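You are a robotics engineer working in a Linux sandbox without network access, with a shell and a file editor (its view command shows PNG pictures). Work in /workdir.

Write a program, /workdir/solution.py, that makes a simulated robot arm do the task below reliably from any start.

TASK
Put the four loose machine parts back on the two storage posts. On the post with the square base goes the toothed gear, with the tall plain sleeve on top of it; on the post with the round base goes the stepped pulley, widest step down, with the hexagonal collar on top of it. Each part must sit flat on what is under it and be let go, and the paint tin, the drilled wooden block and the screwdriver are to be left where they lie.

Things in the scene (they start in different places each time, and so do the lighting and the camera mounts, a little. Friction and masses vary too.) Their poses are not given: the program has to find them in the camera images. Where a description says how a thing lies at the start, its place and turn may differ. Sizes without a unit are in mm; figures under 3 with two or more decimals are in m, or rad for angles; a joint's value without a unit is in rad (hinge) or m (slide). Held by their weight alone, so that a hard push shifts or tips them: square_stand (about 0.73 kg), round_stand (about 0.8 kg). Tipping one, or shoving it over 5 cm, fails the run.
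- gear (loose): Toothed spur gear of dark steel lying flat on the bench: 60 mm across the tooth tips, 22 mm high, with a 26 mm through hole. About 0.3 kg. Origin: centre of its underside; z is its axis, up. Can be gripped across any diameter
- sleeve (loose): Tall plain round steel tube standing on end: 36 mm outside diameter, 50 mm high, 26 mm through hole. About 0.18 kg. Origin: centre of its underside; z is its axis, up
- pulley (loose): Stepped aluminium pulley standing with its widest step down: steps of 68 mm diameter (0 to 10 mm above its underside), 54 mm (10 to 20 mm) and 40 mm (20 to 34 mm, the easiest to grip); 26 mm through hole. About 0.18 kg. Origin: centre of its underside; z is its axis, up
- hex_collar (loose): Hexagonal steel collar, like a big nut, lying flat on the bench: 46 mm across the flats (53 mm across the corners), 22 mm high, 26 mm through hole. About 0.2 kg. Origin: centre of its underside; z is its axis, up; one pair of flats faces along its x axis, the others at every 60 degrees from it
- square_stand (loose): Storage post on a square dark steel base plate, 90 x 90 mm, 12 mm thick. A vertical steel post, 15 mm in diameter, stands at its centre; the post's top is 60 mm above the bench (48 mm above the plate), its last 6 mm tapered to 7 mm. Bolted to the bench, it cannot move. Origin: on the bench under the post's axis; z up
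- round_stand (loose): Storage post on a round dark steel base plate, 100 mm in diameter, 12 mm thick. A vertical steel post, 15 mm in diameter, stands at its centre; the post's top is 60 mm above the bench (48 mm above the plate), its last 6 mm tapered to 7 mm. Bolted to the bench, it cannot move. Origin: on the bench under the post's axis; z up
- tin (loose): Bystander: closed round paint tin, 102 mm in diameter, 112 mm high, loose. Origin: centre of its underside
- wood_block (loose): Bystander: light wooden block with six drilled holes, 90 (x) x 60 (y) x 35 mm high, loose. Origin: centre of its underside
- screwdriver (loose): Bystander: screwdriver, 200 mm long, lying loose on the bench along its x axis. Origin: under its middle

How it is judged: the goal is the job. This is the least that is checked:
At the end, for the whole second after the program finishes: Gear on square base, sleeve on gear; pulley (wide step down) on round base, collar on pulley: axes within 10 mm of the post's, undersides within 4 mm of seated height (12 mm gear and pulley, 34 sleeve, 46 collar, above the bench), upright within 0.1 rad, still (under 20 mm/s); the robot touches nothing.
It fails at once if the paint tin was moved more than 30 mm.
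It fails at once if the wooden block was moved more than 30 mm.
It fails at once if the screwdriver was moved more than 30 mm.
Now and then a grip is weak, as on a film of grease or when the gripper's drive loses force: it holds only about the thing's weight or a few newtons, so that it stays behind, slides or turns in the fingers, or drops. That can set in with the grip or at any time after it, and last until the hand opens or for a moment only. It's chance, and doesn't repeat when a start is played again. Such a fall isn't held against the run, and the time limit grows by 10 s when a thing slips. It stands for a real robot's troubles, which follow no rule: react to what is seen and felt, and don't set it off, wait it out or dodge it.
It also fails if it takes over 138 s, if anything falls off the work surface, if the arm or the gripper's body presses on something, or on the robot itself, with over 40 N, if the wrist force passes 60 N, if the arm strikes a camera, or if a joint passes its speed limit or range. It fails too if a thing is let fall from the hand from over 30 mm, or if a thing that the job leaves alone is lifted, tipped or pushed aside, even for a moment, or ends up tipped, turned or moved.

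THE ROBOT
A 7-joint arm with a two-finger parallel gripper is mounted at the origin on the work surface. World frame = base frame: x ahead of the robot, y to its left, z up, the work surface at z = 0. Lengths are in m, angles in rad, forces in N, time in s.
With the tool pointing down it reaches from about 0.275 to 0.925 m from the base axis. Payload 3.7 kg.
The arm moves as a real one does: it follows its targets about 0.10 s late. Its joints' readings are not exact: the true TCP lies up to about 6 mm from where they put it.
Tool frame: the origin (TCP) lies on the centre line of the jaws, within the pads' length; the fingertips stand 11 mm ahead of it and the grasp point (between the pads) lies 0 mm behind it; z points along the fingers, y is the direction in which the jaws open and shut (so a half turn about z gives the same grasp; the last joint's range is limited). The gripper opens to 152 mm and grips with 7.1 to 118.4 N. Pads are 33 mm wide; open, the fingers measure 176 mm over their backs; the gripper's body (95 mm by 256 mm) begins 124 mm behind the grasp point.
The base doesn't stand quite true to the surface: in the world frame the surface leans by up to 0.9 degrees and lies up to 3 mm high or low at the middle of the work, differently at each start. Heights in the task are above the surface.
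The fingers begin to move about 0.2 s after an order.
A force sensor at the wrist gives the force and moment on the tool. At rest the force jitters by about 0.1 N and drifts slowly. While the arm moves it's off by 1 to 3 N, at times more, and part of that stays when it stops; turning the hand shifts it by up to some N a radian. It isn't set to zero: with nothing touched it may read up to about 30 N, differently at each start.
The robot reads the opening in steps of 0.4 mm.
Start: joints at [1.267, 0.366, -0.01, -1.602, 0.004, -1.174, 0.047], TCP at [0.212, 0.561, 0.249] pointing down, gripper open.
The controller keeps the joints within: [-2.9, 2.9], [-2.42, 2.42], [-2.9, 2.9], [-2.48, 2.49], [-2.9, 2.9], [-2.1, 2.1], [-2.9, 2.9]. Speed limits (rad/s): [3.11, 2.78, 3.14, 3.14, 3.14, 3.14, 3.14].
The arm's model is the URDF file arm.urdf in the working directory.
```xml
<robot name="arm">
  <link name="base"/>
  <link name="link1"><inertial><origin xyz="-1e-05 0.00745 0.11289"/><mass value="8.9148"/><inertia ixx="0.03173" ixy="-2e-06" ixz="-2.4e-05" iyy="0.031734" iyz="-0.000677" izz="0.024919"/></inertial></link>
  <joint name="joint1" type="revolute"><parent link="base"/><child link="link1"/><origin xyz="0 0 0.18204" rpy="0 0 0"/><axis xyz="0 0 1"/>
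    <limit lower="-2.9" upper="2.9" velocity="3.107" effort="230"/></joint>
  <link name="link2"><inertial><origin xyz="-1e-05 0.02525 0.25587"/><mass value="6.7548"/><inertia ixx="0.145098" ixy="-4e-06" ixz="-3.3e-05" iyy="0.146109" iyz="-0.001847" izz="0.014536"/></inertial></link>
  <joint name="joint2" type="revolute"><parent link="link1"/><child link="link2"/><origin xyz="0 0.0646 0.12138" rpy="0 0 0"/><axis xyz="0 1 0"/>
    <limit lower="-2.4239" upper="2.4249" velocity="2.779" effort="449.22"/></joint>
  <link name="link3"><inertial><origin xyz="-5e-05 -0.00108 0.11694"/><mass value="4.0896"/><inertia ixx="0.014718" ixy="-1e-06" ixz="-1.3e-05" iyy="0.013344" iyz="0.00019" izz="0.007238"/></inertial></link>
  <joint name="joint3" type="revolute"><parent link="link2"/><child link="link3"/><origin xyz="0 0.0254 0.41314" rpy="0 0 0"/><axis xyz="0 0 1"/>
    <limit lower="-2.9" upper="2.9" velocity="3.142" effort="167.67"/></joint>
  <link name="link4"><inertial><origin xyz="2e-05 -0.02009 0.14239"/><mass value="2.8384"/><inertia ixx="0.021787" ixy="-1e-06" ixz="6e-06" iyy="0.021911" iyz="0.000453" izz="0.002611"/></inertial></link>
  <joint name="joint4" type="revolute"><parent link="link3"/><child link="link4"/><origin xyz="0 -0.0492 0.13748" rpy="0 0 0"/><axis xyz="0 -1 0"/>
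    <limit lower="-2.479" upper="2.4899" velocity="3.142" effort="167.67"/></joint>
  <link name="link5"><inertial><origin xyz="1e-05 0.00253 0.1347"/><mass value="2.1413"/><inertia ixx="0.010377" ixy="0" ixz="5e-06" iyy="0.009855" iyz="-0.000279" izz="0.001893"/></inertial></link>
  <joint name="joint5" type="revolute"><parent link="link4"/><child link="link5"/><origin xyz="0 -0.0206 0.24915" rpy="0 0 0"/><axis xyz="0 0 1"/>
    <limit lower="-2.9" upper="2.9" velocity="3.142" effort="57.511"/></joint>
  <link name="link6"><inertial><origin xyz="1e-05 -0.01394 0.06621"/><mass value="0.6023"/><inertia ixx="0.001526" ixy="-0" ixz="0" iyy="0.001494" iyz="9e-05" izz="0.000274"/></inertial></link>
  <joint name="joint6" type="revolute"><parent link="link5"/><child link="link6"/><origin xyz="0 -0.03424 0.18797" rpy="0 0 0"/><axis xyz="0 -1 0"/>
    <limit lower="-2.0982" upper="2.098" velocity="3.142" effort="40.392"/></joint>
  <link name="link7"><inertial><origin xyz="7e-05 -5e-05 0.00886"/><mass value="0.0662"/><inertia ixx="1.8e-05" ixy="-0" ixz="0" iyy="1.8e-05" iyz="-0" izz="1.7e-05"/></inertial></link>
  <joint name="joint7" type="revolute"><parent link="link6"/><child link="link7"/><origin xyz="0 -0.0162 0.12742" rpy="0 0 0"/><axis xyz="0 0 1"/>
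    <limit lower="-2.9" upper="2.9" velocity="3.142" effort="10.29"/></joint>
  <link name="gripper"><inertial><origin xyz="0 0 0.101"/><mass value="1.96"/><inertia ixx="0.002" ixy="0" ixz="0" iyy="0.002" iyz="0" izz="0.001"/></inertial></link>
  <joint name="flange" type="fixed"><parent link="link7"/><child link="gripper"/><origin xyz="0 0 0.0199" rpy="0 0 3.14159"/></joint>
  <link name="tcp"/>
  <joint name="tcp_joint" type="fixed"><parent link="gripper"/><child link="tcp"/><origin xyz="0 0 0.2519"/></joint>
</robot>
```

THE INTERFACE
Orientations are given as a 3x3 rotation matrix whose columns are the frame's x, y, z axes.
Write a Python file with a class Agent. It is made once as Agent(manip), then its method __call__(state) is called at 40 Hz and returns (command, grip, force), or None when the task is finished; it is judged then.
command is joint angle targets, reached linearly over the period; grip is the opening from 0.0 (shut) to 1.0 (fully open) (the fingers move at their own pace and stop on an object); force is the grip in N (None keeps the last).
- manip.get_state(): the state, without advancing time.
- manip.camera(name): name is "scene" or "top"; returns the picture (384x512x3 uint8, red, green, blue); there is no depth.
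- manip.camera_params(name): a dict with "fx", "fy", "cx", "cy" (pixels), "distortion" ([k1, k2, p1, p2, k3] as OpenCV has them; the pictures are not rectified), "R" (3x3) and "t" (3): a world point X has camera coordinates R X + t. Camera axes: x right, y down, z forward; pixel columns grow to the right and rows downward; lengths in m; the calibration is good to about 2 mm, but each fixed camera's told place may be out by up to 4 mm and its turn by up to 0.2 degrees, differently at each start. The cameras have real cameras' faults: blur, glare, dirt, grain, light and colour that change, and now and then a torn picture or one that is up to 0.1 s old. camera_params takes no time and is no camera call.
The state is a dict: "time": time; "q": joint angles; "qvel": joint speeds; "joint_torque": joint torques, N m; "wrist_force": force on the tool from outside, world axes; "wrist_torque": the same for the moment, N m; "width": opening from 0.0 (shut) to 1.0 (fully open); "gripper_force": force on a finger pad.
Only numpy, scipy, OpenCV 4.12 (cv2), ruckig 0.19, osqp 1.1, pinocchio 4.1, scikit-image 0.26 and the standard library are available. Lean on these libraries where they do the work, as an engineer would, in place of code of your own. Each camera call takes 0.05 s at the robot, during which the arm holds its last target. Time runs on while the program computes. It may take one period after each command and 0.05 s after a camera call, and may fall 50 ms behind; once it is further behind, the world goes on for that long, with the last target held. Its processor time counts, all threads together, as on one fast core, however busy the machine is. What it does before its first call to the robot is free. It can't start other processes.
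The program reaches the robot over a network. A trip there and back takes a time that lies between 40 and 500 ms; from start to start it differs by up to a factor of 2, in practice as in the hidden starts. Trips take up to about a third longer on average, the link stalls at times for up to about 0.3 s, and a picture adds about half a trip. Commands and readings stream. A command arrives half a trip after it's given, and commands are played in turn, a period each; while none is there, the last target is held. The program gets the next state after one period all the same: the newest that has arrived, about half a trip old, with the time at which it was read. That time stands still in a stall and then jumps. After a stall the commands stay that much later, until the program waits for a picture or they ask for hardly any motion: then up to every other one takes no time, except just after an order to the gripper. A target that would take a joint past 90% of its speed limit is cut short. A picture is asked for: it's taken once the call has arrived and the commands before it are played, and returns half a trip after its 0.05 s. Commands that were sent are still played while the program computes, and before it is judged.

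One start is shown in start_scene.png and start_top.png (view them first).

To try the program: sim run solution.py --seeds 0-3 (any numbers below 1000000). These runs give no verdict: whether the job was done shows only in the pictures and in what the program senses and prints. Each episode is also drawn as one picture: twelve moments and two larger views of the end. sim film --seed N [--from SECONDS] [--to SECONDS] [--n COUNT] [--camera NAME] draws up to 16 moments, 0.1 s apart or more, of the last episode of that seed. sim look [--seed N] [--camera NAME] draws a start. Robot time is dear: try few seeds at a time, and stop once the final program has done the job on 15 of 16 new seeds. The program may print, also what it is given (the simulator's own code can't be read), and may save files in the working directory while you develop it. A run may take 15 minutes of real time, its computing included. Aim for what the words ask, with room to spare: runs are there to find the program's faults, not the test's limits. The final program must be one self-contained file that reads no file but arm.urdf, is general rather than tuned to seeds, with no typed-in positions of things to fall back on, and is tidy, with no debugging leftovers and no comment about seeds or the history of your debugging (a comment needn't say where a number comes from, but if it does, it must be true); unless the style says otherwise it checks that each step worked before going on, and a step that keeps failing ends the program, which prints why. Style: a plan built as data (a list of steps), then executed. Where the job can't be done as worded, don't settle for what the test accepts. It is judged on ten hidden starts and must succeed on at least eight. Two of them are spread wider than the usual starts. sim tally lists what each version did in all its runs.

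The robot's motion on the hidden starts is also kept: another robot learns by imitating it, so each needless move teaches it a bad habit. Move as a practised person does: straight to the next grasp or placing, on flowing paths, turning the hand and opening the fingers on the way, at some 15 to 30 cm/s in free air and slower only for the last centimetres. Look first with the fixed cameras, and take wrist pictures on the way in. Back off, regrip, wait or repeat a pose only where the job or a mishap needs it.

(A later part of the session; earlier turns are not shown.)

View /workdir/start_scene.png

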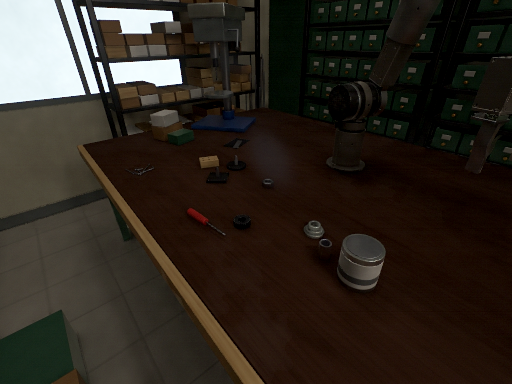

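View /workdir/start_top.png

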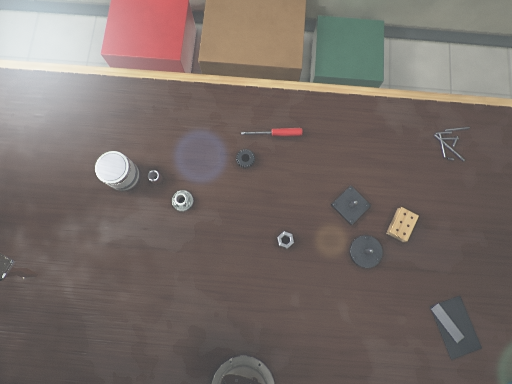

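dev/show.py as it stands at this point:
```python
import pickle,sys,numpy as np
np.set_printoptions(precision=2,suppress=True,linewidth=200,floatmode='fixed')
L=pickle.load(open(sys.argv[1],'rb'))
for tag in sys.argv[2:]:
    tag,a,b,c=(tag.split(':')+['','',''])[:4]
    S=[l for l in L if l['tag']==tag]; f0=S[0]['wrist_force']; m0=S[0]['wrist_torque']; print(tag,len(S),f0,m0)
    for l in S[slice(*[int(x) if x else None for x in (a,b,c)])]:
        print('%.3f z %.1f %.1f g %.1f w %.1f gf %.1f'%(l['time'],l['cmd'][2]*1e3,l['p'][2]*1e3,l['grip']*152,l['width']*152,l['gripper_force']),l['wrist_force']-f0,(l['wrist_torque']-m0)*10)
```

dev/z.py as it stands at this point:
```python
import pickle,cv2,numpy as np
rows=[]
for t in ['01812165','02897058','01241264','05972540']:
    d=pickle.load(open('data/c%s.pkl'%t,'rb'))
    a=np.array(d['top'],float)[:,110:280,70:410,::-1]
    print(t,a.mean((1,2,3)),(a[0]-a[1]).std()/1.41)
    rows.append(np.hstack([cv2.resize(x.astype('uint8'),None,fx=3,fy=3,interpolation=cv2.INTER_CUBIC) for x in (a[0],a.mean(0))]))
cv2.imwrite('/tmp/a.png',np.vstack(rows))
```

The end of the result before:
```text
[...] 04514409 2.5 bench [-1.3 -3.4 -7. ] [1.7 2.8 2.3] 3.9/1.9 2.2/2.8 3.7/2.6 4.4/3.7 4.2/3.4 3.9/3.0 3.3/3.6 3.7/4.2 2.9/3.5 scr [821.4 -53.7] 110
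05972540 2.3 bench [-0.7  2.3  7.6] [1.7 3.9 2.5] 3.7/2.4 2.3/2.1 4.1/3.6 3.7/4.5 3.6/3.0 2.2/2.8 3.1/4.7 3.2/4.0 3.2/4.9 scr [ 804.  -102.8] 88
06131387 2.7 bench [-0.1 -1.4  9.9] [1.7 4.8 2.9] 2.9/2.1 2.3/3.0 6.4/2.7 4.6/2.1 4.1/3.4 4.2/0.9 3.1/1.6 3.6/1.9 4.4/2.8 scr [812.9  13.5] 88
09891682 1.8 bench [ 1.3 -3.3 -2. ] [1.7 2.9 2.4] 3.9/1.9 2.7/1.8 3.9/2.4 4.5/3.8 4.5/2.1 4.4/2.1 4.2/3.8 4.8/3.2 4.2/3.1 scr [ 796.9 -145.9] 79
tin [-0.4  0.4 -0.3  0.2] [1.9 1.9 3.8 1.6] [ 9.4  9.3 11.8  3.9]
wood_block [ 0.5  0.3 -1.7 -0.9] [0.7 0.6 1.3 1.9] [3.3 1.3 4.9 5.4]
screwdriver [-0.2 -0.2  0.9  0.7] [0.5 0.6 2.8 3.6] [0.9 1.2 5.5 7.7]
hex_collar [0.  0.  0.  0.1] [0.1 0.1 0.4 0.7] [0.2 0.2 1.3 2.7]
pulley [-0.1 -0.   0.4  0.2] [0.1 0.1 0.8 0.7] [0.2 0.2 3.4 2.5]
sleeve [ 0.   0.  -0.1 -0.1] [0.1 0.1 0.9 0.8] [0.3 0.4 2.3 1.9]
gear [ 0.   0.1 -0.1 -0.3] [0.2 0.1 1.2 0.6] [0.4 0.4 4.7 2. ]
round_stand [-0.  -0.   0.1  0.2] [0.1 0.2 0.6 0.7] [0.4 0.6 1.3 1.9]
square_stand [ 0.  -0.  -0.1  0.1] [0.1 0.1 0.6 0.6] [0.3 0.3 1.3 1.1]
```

```bash
cd /workdir; mkdir -p logs; cat > dev/tail.py <<'E'

import pickle
_Base = Agent
class Agent(_Base):
    def __init__(s, m):
        super().__init__(m)
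        s.id='%08d'%int(abs(m.camera_params('top')['t'][0])*1e8%1e8); s.f=open('logs/%s.log'%s.id,'wb'); s.tag=''; s.nv=0
        print('id',s.id)
    def __call__(s, st):
        r=super().__call__(st)
        if r is not None:
            r=s.tamper(r)
            pickle.dump(dict(st,tag=s.tag,cmd=s.target[0],p=s.arm.pose(st['q'])[0],grip=r[1],force=r[2],qc=r[0]),s.f); s.f.flush()
        return r
    def tamper(s,r): return r
    def take_views(s,cameras=("top","scene")):
        d={}
        for c in cameras: d['p_'+c]=s.manip.camera_params(c); d[c]=[s.manip.camera(c) for _ in range(3)]
        d['q']=s.q; d['things']={n:(t.xy,t.yaw,t.z) for n,t in s.things.items()}; d['placed']=set(s.placed); d['tag']=s.tag
        pickle.dump(d,open(('data/c%s.pkl'%s.id) if s.nv==0 else 'logs/v%s_%d.pkl'%(s.id,s.nv),'wb')); s.nv+=1
        return [View(d['p_'+c],d[c]) for c in cameras]
    def pick(s,n):
        s.tag=n+' pick'; s.n=n; yield from super().pick(n)
    def close(s,w):
        s.tag=s.n+' close'; o=yield from super().close(w)
        t=s.things[s.n]; rows=s.target[1].T@(s.estimate.point(s.n,t.xy)-s.true_tcp(s.states[-1]['q']))
        print('%.1f %s w %.1f touch %s pred %.1f'%(s.states[-1]['time'],s.n,s.width*1e3,o if o is None else round(o*1e3,1),(rows@s.estimate.x)[1]*1e3)); return o
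    def place(s,n):
        s.tag=n+' place'; yield from super().place(n)
    def find(s,n):
        s.tag=n+' find'; yield from super().find(n); print('%.1f found'%s.states[-1]['time'],n,n in s.placed,s.things[n].xy.round(3),s.things[n].z,s.things[n].shape is FALLEN_SLEEVE)
    def let_go(s,o):
        if s.tag.endswith('place'):
            d=_D[-1]; print('   %.1f seat %.1f side %s contact %s'%(s.states[-1]['time'],(s.measured[0][2]-d.landing[2])*1e3-5,(d.sidestep[:2]*1e3).round(1),None if d.contact is None else d.contact[:3].round(1)))
            s.tag=s.n+' open'
        yield from super().let_go(o)
_D=[]
_i=Descent.__init__
def _init(s,*a): _i(s,*a); _D.append(s)
Descent.__init__=_init
E
cat > dev/run.sh <<'E'
#!/bin/bash
cd /workdir; cat solution.py dev/tail.py $2 > dev/dbg.py; sim run dev/dbg.py --seeds $1
E
chmod +x dev/run.sh
sed -i "s/^L=pickle.load.*/L=[];f=open('logs\/%s.log'%sys.argv[1],'rb')\nwhile 1:\n    try: L.append(pickle.load(f))\n    except Exception: break/" dev/show.py
time dev/run.sh 0-3
```

```text
seed 0: ran (30.97 s, 0.61 s of it while the program computed)
  peaks (forces smoothed over 0.04 s; joint_speed as a share of its limit): {'wrist_N': 17.77, 'joint_speed': 0.2}
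  printed:
    id 00996701
    4.5 pulley w 39.4 touch 0.0 pred 0.1
       8.1 seat -0.5 side [0. 0.] contact [ 0.5 -0.1  6.3]
    11.2 gear w 60.7 touch 0.0 pred 0.6
       14.9 seat -1.0 side [0. 0.] contact [-1.4  0.6  8.7]
    18.3 sleeve w 36.4 touch 0.0 pred 0.5
       21.3 seat 0.2 side [0. 0.] contact [-0.7  0.2  6.3]
    24.5 hex_collar w 45.7 touch 0.0 pred 0.2
       28.0 seat 1.6 side [0. 0.] contact [-1.8  1.  14.6]
    All four parts are on their posts.
seed 1: ran (31.73 s, 0.72 s of it while the program computed)
  peaks (forces smoothed over 0.04 s; joint_speed as a share of its limit): {'wrist_N': 17.27, 'joint_speed': 0.25}
  printed:
    id 03194458
    6.1 gear w 60.7 touch 2.1 pred 0.2
       9.0 seat -1.2 side [0. 0.] contact [-0.5  1.4 14.6]
    12.1 pulley w 39.7 touch 2.0 pred 0.6
       15.0 seat -0.3 side [0. 0.] contact [-0.6 -0.4 18.7]
    18.5 hex_collar w 45.7 touch 2.6 pred 0.9
       21.7 seat 0.5 side [0. 0.] contact [-2.2  1.3 17.3]
    25.2 sleeve w 35.6 touch 1.1 pred 0.9
       29.3 seat -0.2 side [0. 0.] contact [-1.7  0.6  9.7]
    All four parts are on their posts.
seed 2: ran (31.82 s, 0.83 s of it while the program computed)
  peaks (forces smoothed over 0.04 s; joint_speed as a share of its limit): {'wrist_N': 18.44, 'joint_speed': 0.36}
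  printed:
    id 05972540
    6.3 pulley w 39.4 touch 0.0 pred 0.2
       9.5 seat -0.3 side [0. 0.] contact [ 0.1 -0.   5.1]
    12.7 gear w 60.3 touch -1.1 pred 0.6
       16.4 seat -0.6 side [0. 0.] contact [ 0.7  0.5 11.9]
    19.6 sleeve w 35.2 touch 3.5 pred -0.1
       22.5 seat -0.7 side [ 1.6 -2.6] contact [-1.5 -0.2 14.8]
    26.1 hex_collar w 45.7 touch 0.9 pred -0.0
       29.3 seat -0.9 side [0. 0.] contact [-1.4  1.8 13.5]
    All four parts are on their posts.
seed 3: ran (34.47 s, 0.58 s of it while the program computed)
  peaks (forces smoothed over 0.04 s; joint_speed as a share of its limit): {'wrist_N': 18.78, 'joint_speed': 0.28}
  printed:
    id 01041458
    6.0 pulley w 39.0 touch -3.2 pred 0.3
       9.5 seat 0.5 side [0. 0.] contact [-1.   0.4 11.3]
    13.8 hex_collar w 45.7 touch 0.0 pred 0.3
       17.4 seat 1.4 side [0. 0.] contact [-0.9  0.5  7.4]
    20.6 gear w 60.7 touch 2.4 pred 0.5
       24.2 seat -0.3 side [-2.4 -1.8] contact [-0.4  0.7 14.8]
    28.2 sleeve w 36.4 touch -1.0 pred 0.4
       31.8 seat 0.1 side [0. 0.] contact [-1.   0.1  6. ]
    All four parts are on their posts.
seed 0 drawn, picture: /workdir/pics/film_30_0.png
seed 1 drawn, picture: /workdir/pics/film_30_1.png
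seed 2 drawn, picture: /workdir/pics/film_30_2.png
seed 3 drawn, picture: /workdir/pics/film_30_3.png
4 run

real	2m2.178s
user	0m0.065s
sys	0m0.023s
```

View /workdir/pics/film_30_2.png

```bash
cd /workdir; python3 dev/show.py 05972540 'sleeve close' 'sleeve place:::2' 'pulley close'; cat > dev/plot.py <<'E'
import pickle,sys,numpy as np,cv2
L=[];f=open('logs/%s.log'%sys.argv[1],'rb')
while 1:
    try: L.append(pickle.load(f))
    except Exception: break
t=np.array([l['time'] for l in L]); P=np.array([l['p'] for l in L]); C=np.array([l['cmd'] for l in L]); F=np.array([l['wrist_force'] for l in L]); F-=F[0]
W=1900;H=220; rows=[]
def panel(ys,lo,hi,name):
    im=np.full((H,W,3),255,'u1')
    for s in range(int(t[-1])+1):
        x=int(s/t[-1]*W); cv2.line(im,(x,0),(x,H),(230,230,230)); cv2.putText(im,str(s),(x,H-3),0,.35,(0,0,0))
    for y,c in zip(ys,[(0,0,255),(0,150,0),(255,0,0),(0,0,0)]):
        cv2.polylines(im,[np.c_[t/t[-1]*W,np.clip((hi-y)/(hi-lo),-1,2)*H].astype('i4')],False,c,1,cv2.LINE_AA)
    cv2.putText(im,'%s %g..%g'%(name,lo,hi),(5,15),0,.5,(0,0,0)); rows.append(im)
panel([C[:,2],P[:,2]],0,.26,'z'); panel([np.r_[0,np.linalg.norm(np.diff(C,axis=0),axis=1)*40]],0,.35,'speed')
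panel(F.T,-8,8,'F'); panel([np.array([l[k] for l in L])*m for k,m in(('grip',152),('width',152),('gripper_force',4))],0,160,'grip')
panel(np.array([l['qc'] for l in L]).T[[0,4,5,6]],-3,3,'q')
cv2.imwrite('/tmp/p.png',np.vstack(rows))
E
python3 dev/plot.py 05972540
```

View /tmp/p.png

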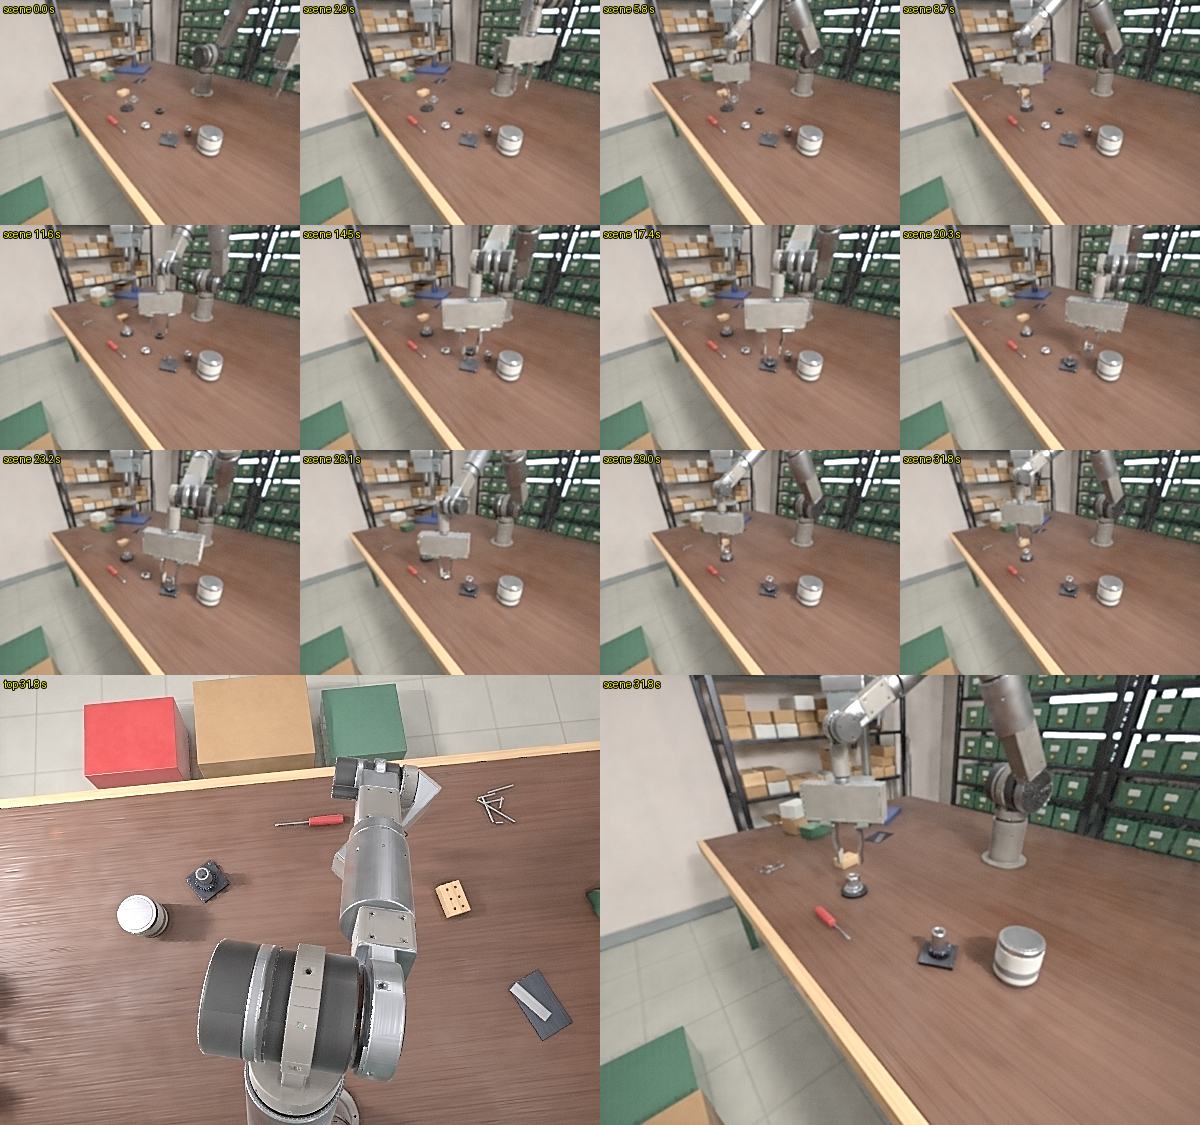

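```text
sleeve close 37 [-0.29 -2.45 -7.52] [ 0.13  0.02 -0.02]
18.675 z 37.9 41.8 g 62.5 w 64.1 gf 0.0 [0.00 0.00 0.00] [0.00 0.00 0.00]
18.708 z 37.9 39.7 g 61.0 w 64.1 gf 0.0 [-0.18  0.59 -0.42] [-0.00  0.01  0.08]
18.725 z 37.9 38.8 g 59.5 w 64.1 gf 0.0 [ 0.19  0.60 -0.51] [0.06 0.12 0.08]
18.750 z 37.9 37.9 g 58.0 w 64.1 gf 0.0 [-0.17  0.45 -0.73] [-0.14  0.17 -0.00]
18.783 z 37.9 37.2 g 56.5 w 64.1 gf 0.0 [-0.16  0.59 -0.48] [-0.13  0.28  0.02]
18.808 z 37.9 37.0 g 55.0 w 64.1 gf 0.0 [-0.32  0.35 -0.06] [-0.14  0.23 -0.02]
18.825 z 37.9 37.0 g 53.5 w 64.1 gf 0.0 [-0.29  0.49  0.15] [-0.16  0.33  0.02]
18.858 z 37.9 37.0 g 52.0 w 64.1 gf 0.0 [0.11 0.76 0.74] [ 0.16 -0.30  0.04]
18.875 z 37.9 37.0 g 50.5 w 64.1 gf 0.0 [-0.47  0.41  0.17] [-0.19  0.33  0.05]
18.900 z 37.9 37.0 g 49.0 w 64.1 gf 0.0 [-0.04  0.58  0.71] [ 0.05 -0.10  0.03]
18.933 z 37.9 37.0 g 47.5 w 63.7 gf 0.0 [-0.24  0.32  0.44] [-0.26  0.09 -0.05]
18.958 z 37.9 37.0 g 46.0 w 63.0 gf 0.0 [-0.08  0.59  0.61] [-0.25  0.03  0.03]
18.967 z 37.9 37.0 g 44.5 w 62.6 gf 0.0 [-0.04  0.71  0.67] [-0.06 -0.05  0.05]
18.967 z 37.9 37.0 g 43.0 w 62.6 gf 0.0 [-0.04  0.71  0.67] [-0.06 -0.05  0.05]
18.967 z 37.9 37.0 g 41.5 w 62.6 gf 0.0 [-0.04  0.71  0.67] [-0.06 -0.05  0.05]
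18.967 z 37.9 37.0 g 40.0 w 62.6 gf 0.0 [-0.04  0.71  0.67] [-0.06 -0.05  0.05]
18.967 z 37.9 37.0 g 38.5 w 62.6 gf 0.0 [-0.04  0.71  0.67] [-0.06 -0.05  0.05]
18.967 z 37.9 37.0 g 37.0 w 62.6 gf 0.0 [-0.04  0.71  0.67] [-0.06 -0.05  0.05]
18.967 z 37.9 37.0 g 35.5 w 62.6 gf 0.0 [-0.04  0.71  0.67] [-0.06 -0.05  0.05]
19.158 z 37.9 36.9 g 34.0 w 52.1 gf 0.0 [-0.26  0.53  0.42] [-0.21 -0.02  0.01]
19.175 z 37.9 36.9 g 32.5 w 51.0 gf 0.0 [-0.41  0.60  0.57] [-0.09  0.07 -0.00]
19.200 z 37.9 37.0 g 31.0 w 49.5 gf 0.0 [-0.31  0.49  0.64] [-0.10  0.07  0.07]
19.233 z 37.9 37.0 g 29.5 w 48.7 gf 0.0 [-0.15  0.47  0.55] [-0.05  0.15  0.02]
19.258 z 37.9 37.0 g 0.0 w 48.0 gf 0.0 [-0.27  0.42  0.58] [-0.10  0.04 -0.03]
19.275 z 37.9 37.0 g 0.0 w 48.0 gf 0.0 [-0.32  0.34  0.49] [0.01 0.03 0.09]
19.308 z 37.9 37.0 g 0.0 w 47.6 gf 0.0 [-0.23  0.58  0.54] [-0.12  0.10  0.01]
19.333 z 37.9 37.0 g 0.0 w 47.6 gf 0.0 [-0.19  0.49  0.54] [-0.13 -0.00  0.04]
19.358 z 37.9 37.0 g 0.0 w 47.6 gf 0.0 [-0.25  0.54  0.48] [-0.16  0.07  0.02]
19.375 z 37.9 37.0 g 0.0 w 47.2 gf 0.0 [-0.16  0.48  0.37] [-0.18 -0.01 -0.00]
19.400 z 37.9 37.0 g 0.0 w 46.5 gf 0.0 [-0.11  0.41  0.61] [-0.13  0.08 -0.01]
19.425 z 37.9 37.0 g 0.0 w 45.4 gf 0.0 [-0.21  0.41  0.44] [-0.19  0.03 -0.02]
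19.450 z 37.9 37.0 g 0.0 w 44.2 gf 0.0 [-0.07  0.45  0.52] [-0.21  0.03  0.01]
19.475 z 37.9 37.0 g 0.0 w 42.7 gf 0.0 [-0.13  0.48  0.54] [-0.24  0.02 -0.05]
19.500 z 37.9 37.0 g 0.0 w 41.6 gf 0.4 [ 0.19 -0.89  0.83] [-2.98 -0.48 -0.04]
19.533 z 37.9 37.0 g 0.0 w 39.4 gf 0.2 [ 0.16 -0.22  0.74] [-1.65 -0.33  0.04]
19.550 z 37.9 37.0 g 0.0 w 38.6 gf 0.4 [-0.40  0.29  0.79] [-1.62 -0.22 -0.01]
19.575 z 37.9 37.0 g 0.0 w 37.1 gf 0.5 [-0.14  0.03  0.79] [-2.33 -0.59  0.01]
sleeve place 117 [-0.96 -1.13 -5.90] [ 0.26  0.10 -0.04]
19.608 z 38.0 37.0 g 0.0 w 35.2 gf 10.5 [0.00 0.00 0.00] [0.00 0.00 0.00]
19.650 z 38.6 37.0 g 0.0 w 34.9 gf 16.0 [ 0.22 -0.66  0.50] [-0.70  0.32  0.10]
19.708 z 41.2 37.0 g 0.0 w 34.9 gf 16.0 [ 0.13 -0.92  0.60] [-1.06 -0.12  0.18]
19.750 z 46.2 37.0 g 0.0 w 34.9 gf 16.0 [ 0.08 -0.83  0.54] [-1.10 -0.10  0.08]
19.808 z 53.6 37.0 g 0.0 w 34.9 gf 16.0 [ 0.07 -0.69  0.40] [-1.24 -0.23  0.19]
19.850 z 63.0 37.0 g 0.0 w 34.9 gf 16.0 [ 0.16 -0.95  0.45] [-1.23 -0.14  0.08]
19.900 z 72.9 37.0 g 0.0 w 34.9 gf 16.0 [ 0.13 -0.83  0.46] [-1.36 -0.22  0.18]
19.958 z 81.4 37.0 g 0.0 w 34.9 gf 16.0 [ 0.25 -0.73  0.50] [-1.34 -0.23  0.16]
20.000 z 87.2 37.3 g 0.0 w 34.9 gf 16.0 [-0.73 -1.70 -5.25] [-2.16  0.66  0.19]
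20.050 z 91.7 39.4 g 0.0 w 34.9 gf 16.0 [ 1.57 -0.24 -5.34] [-0.12 -2.66  0.26]
20.100 z 96.0 43.9 g 0.0 w 34.9 gf 16.0 [-0.68 -1.47 -6.73] [-2.08  0.40  0.16]
20.150 z 100.8 51.6 g 0.0 w 34.9 gf 16.0 [-0.56 -1.96 -5.92] [-2.53  1.02  0.25]
20.208 z 106.2 63.3 g 0.0 w 34.9 gf 16.0 [-0.41 -0.83 -3.83] [-2.20  0.62  0.24]
20.250 z 111.6 72.1 g 0.0 w 34.9 gf 16.0 [-1.46  0.23 -2.09] [0.22 2.20 0.22]
20.300 z 116.5 81.2 g 0.0 w 34.9 gf 16.0 [-0.48 -0.64 -0.89] [-0.50  0.36  0.21]
20.358 z 120.3 88.7 g 0.0 w 34.9 gf 16.0 [-0.40 -0.64 -2.14] [-0.33  0.03  0.20]
20.400 z 122.8 93.1 g 0.0 w 34.9 gf 16.0 [-0.17 -0.27 -5.00] [-0.70  0.92  0.26]
20.458 z 124.1 100.3 g 0.0 w 34.9 gf 16.0 [-1.79  0.34 -4.12] [-0.57  1.93  0.17]
20.500 z 124.3 106.2 g 0.0 w 34.9 gf 16.0 [-1.88  0.26 -3.74] [-0.87  1.65  0.15]
20.550 z 123.8 113.2 g 0.0 w 34.9 gf 16.0 [-0.80 -0.39 -2.89] [-1.01  0.75  0.20]
20.600 z 122.5 119.2 g 0.0 w 34.9 gf 16.0 [ 0.64  0.20 -2.31] [-1.16 -0.33  0.26]
20.658 z 119.1 124.6 g 0.0 w 34.9 gf 16.0 [ 1.71 -0.37 -1.16] [-1.58 -1.98  0.26]
20.708 z 114.3 127.4 g 0.0 w 34.9 gf 16.0 [ 3.22 -0.50 -2.22] [-2.01 -2.88  0.22]
20.758 z 110.5 128.8 g 0.0 w 34.9 gf 16.0 [ 2.91 -0.85 -1.73] [-2.23 -3.28  0.13]
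20.800 z 108.4 129.1 g 0.0 w 34.9 gf 16.0 [ 2.22 -1.30 -2.39] [-2.20 -3.02  0.13]
20.850 z 107.1 128.6 g 0.0 w 34.9 gf 16.0 [ 1.27 -1.58 -2.60] [-2.00 -1.85  0.26]
20.900 z 105.4 127.3 g 0.0 w 34.9 gf 16.0 [ 0.10 -1.98 -1.83] [-1.88 -0.96  0.17]
20.958 z 103.5 124.0 g 0.0 w 34.9 gf 16.0 [ 3.18 -1.53 -1.27] [-1.20 -3.63  0.18]
21.000 z 102.0 120.2 g 0.0 w 34.9 gf 16.0 [ 1.32 -1.44 -1.65] [-2.18 -1.46  0.11]
21.058 z 100.2 114.7 g 0.0 w 34.9 gf 16.0 [ 0.23 -1.05 -3.51] [-2.13 -0.45  0.27]
21.100 z 98.5 111.8 g 0.0 w 34.9 gf 16.0 [ 0.88 -0.64 -4.44] [-1.32 -1.08  0.19]
21.158 z 96.7 109.3 g 0.0 w 34.9 gf 16.0 [ 0.20 -1.04 -4.34] [-1.28 -0.83  0.23]
21.200 z 95.0 108.3 g 0.0 w 34.9 gf 16.0 [-0.22 -0.96 -3.45] [-1.37 -0.68  0.09]
21.250 z 93.2 107.2 g 0.0 w 34.9 gf 16.0 [ 1.19 -0.20 -2.66] [-0.76 -2.21  0.21]
21.300 z 91.5 105.7 g 0.0 w 34.9 gf 16.0 [ 0.72 -0.16 -3.06] [-0.99 -1.32  0.27]
21.350 z 89.7 103.7 g 0.0 w 34.9 gf 16.0 [ 0.37 -0.81 -2.94] [-1.34 -0.70  0.23]
21.400 z 88.0 101.5 g 0.0 w 34.9 gf 16.0 [ 0.29 -1.14 -3.62] [-1.45 -0.46  0.22]
21.450 z 85.5 99.3 g 0.0 w 34.9 gf 16.0 [-0.01 -1.23 -3.21] [-1.45 -0.59  0.19]
21.500 z 81.9 97.1 g 0.0 w 34.9 gf 16.0 [ 0.77 -0.94 -3.37] [-1.42 -0.62  0.29]
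21.550 z 78.0 95.0 g 0.0 w 34.9 gf 16.0 [ 0.55 -1.03 -3.43] [-1.34 -0.68  0.26]
21.600 z 75.1 93.0 g 0.0 w 34.9 gf 16.0 [ 0.04 -1.16 -3.21] [-1.35 -0.70  0.22]
21.650 z 74.2 91.1 g 0.0 w 34.9 gf 16.0 [ 0.01 -1.12 -3.03] [-1.39 -0.76  0.23]
21.700 z 74.6 89.1 g 0.0 w 34.9 gf 16.0 [ 0.16 -1.30 -2.54] [-1.43 -0.66  0.17]
21.750 z 75.0 87.1 g 0.0 w 34.9 gf 16.0 [ 0.11 -1.32 -2.41] [-1.40 -0.57  0.26]
21.808 z 74.3 83.8 g 0.0 w 35.2 gf 9.0 [ 0.54 -1.45 -2.84] [-1.33 -0.83  0.14]
21.850 z 72.6 80.8 g 0.0 w 35.2 gf 9.0 [ 0.88 -1.70 -3.06] [-1.17 -0.98  0.15]
21.900 z 71.2 77.1 g 0.0 w 35.2 gf 9.0 [ 1.22 -2.34 -3.30] [-2.39 -1.65  0.20]
21.958 z 71.1 74.0 g 0.0 w 35.2 gf 9.0 [ 0.09 -1.00 -4.63] [-0.67 -0.38  0.17]
22.008 z 71.6 73.1 g 0.0 w 35.2 gf 9.0 [ 0.28 -1.61 -4.26] [-1.83 -0.32  0.23]
22.050 z 71.6 73.2 g 0.0 w 35.2 gf 9.0 [ 1.07 -0.98 -2.48] [-0.90 -1.56  0.29]
22.108 z 71.0 73.2 g 0.0 w 35.2 gf 9.0 [-0.23 -1.43 -2.94] [-1.71  0.16  0.26]
22.158 z 70.4 73.2 g 0.0 w 35.2 gf 9.0 [-0.03 -1.35 -2.78] [-1.52 -0.62  0.03]
22.208 z 69.8 72.8 g 0.0 w 35.2 gf 9.0 [ 0.28  0.38 -3.09] [ 0.28 -0.52  0.25]
22.250 z 69.2 72.3 g 0.0 w 35.2 gf 9.0 [ 0.69 -1.14 -3.19] [-1.22 -1.33  0.31]
22.300 z 68.6 71.9 g 0.0 w 35.2 gf 9.0 [ 0.68 -0.79 -3.32] [-1.20 -0.99  0.19]
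22.358 z 68.0 71.7 g 0.0 w 35.2 gf 9.0 [ 0.69 -1.34 -3.13] [-1.82 -1.09  0.22]
22.400 z 67.4 71.6 g 0.0 w 35.2 gf 9.0 [ 0.50 -1.59 -2.98] [-1.78 -0.81  0.19]
22.450 z 66.8 71.2 g 0.0 w 35.2 gf 9.0 [ 1.02 -0.94 -2.55] [-1.15 -1.71  0.15]
22.500 z 66.2 70.4 g 0.0 w 35.2 gf 9.0 [ 0.17 -1.16 -3.42] [-1.21 -0.87  0.18]
pulley close 31 [-0.18 -1.61 -7.19] [ 0.07  0.02 -0.03]
5.575 z 32.1 38.8 g 66.5 w 67.8 gf 0.0 [0.00 0.00 0.00] [0.00 0.00 0.00]
5.600 z 32.1 36.8 g 65.0 w 67.8 gf 0.0 [-0.01  0.18 -0.46] [0.13 0.33 0.07]
5.633 z 32.1 34.7 g 63.5 w 67.8 gf 0.0 [-0.39 -0.20 -0.98] [0.31 0.73 0.05]
5.650 z 32.1 33.9 g 62.0 w 67.8 gf 0.0 [-0.38  0.00 -1.39] [ 0.39  0.84 -0.05]
5.675 z 32.1 33.0 g 60.5 w 67.8 gf 0.0 [-0.23 -0.43 -1.11] [ 0.44  0.88 -0.02]
5.700 z 32.1 32.5 g 59.0 w 67.8 gf 0.0 [-0.16 -0.30 -0.57] [0.36 0.93 0.05]
5.725 z 32.1 32.2 g 57.5 w 67.8 gf 0.0 [-0.13 -0.41 -0.21] [ 0.38  0.76 -0.11]
5.750 z 32.1 32.1 g 56.0 w 67.8 gf 0.0 [-0.21 -0.66  0.43] [0.24 0.83 0.01]
5.775 z 32.1 32.0 g 54.5 w 67.8 gf 0.0 [ 0.03 -0.63  0.21] [ 0.20  0.45 -0.03]
5.800 z 32.1 32.0 g 53.0 w 67.8 gf 0.0 [ 0.03 -0.58  0.35] [0.14 0.48 0.03]
5.825 z 32.1 32.0 g 51.5 w 67.8 gf 0.0 [ 0.09 -0.55  0.49] [0.21 0.38 0.01]
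5.858 z 32.1 31.9 g 50.0 w 67.1 gf 0.0 [-0.15 -0.76  0.44] [ 0.15  0.46 -0.08]
5.883 z 32.1 31.9 g 48.5 w 66.0 gf 0.0 [ 0.13 -0.76  0.18] [0.22 0.44 0.03]
5.900 z 32.1 31.8 g 47.0 w 65.2 gf 0.0 [-0.09 -0.44  0.33] [0.22 0.41 0.02]
5.925 z 32.1 31.8 g 45.5 w 63.7 gf 0.0 [-0.44 -0.61  0.54] [0.22 0.42 0.00]
5.958 z 32.1 31.8 g 44.0 w 61.8 gf 0.0 [-0.21 -0.34  0.11] [ 0.14  0.59 -0.03]
5.975 z 32.1 31.8 g 42.5 w 61.1 gf 0.0 [-0.13 -0.35  0.34] [ 0.24  0.51 -0.00]
6.000 z 32.1 31.7 g 41.0 w 59.6 gf 0.0 [-0.06 -0.38  0.21] [0.09 0.49 0.07]
6.025 z 32.1 31.7 g 39.5 w 58.1 gf 0.0 [-0.05 -0.33  0.39] [0.18 0.50 0.11]
6.058 z 32.1 31.7 g 38.0 w 56.2 gf 0.0 [-0.15 -0.59  0.37] [ 0.14  0.50 -0.09]
6.075 z 32.1 31.6 g 36.5 w 55.1 gf 0.0 [-0.06 -0.44  0.52] [ 0.24  0.50 -0.02]
6.108 z 32.1 31.6 g 35.0 w 53.2 gf 0.0 [-0.09 -0.37  0.15] [ 0.21  0.43 -0.06]
6.125 z 32.1 31.6 g 33.5 w 52.1 gf 0.0 [ 0.04 -0.36  0.30] [0.29 0.43 0.04]
6.150 z 32.1 31.6 g 0.0 w 50.6 gf 0.0 [-0.08 -0.19  0.25] [ 0.17  0.46 -0.01]
6.175 z 32.1 31.6 g 0.0 w 49.1 gf 0.0 [-0.05 -0.29  0.50] [ 0.16  0.47 -0.04]
6.200 z 32.1 31.6 g 0.0 w 47.6 gf 0.0 [ 0.18 -0.27  0.20] [0.19 0.60 0.06]
6.225 z 32.1 31.6 g 0.0 w 46.1 gf 0.0 [-0.02 -0.29  0.32] [ 0.18  0.47 -0.02]
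6.250 z 32.1 31.6 g 0.0 w 44.6 gf 0.0 [ 0.03 -0.52  0.11] [ 0.17  0.40 -0.00]
6.275 z 32.1 31.6 g 0.0 w 43.1 gf 0.0 [ 0.01 -0.38  0.22] [ 0.22  0.43 -0.06]
6.300 z 32.1 31.5 g 0.0 w 41.6 gf 0.0 [ 0.18 -0.42  0.13] [0.14 0.48 0.06]
6.325 z 32.1 31.6 g 0.0 w 40.1 gf 1.6 [-0.97  0.26  0.21] [0.18 0.51 0.08]
```

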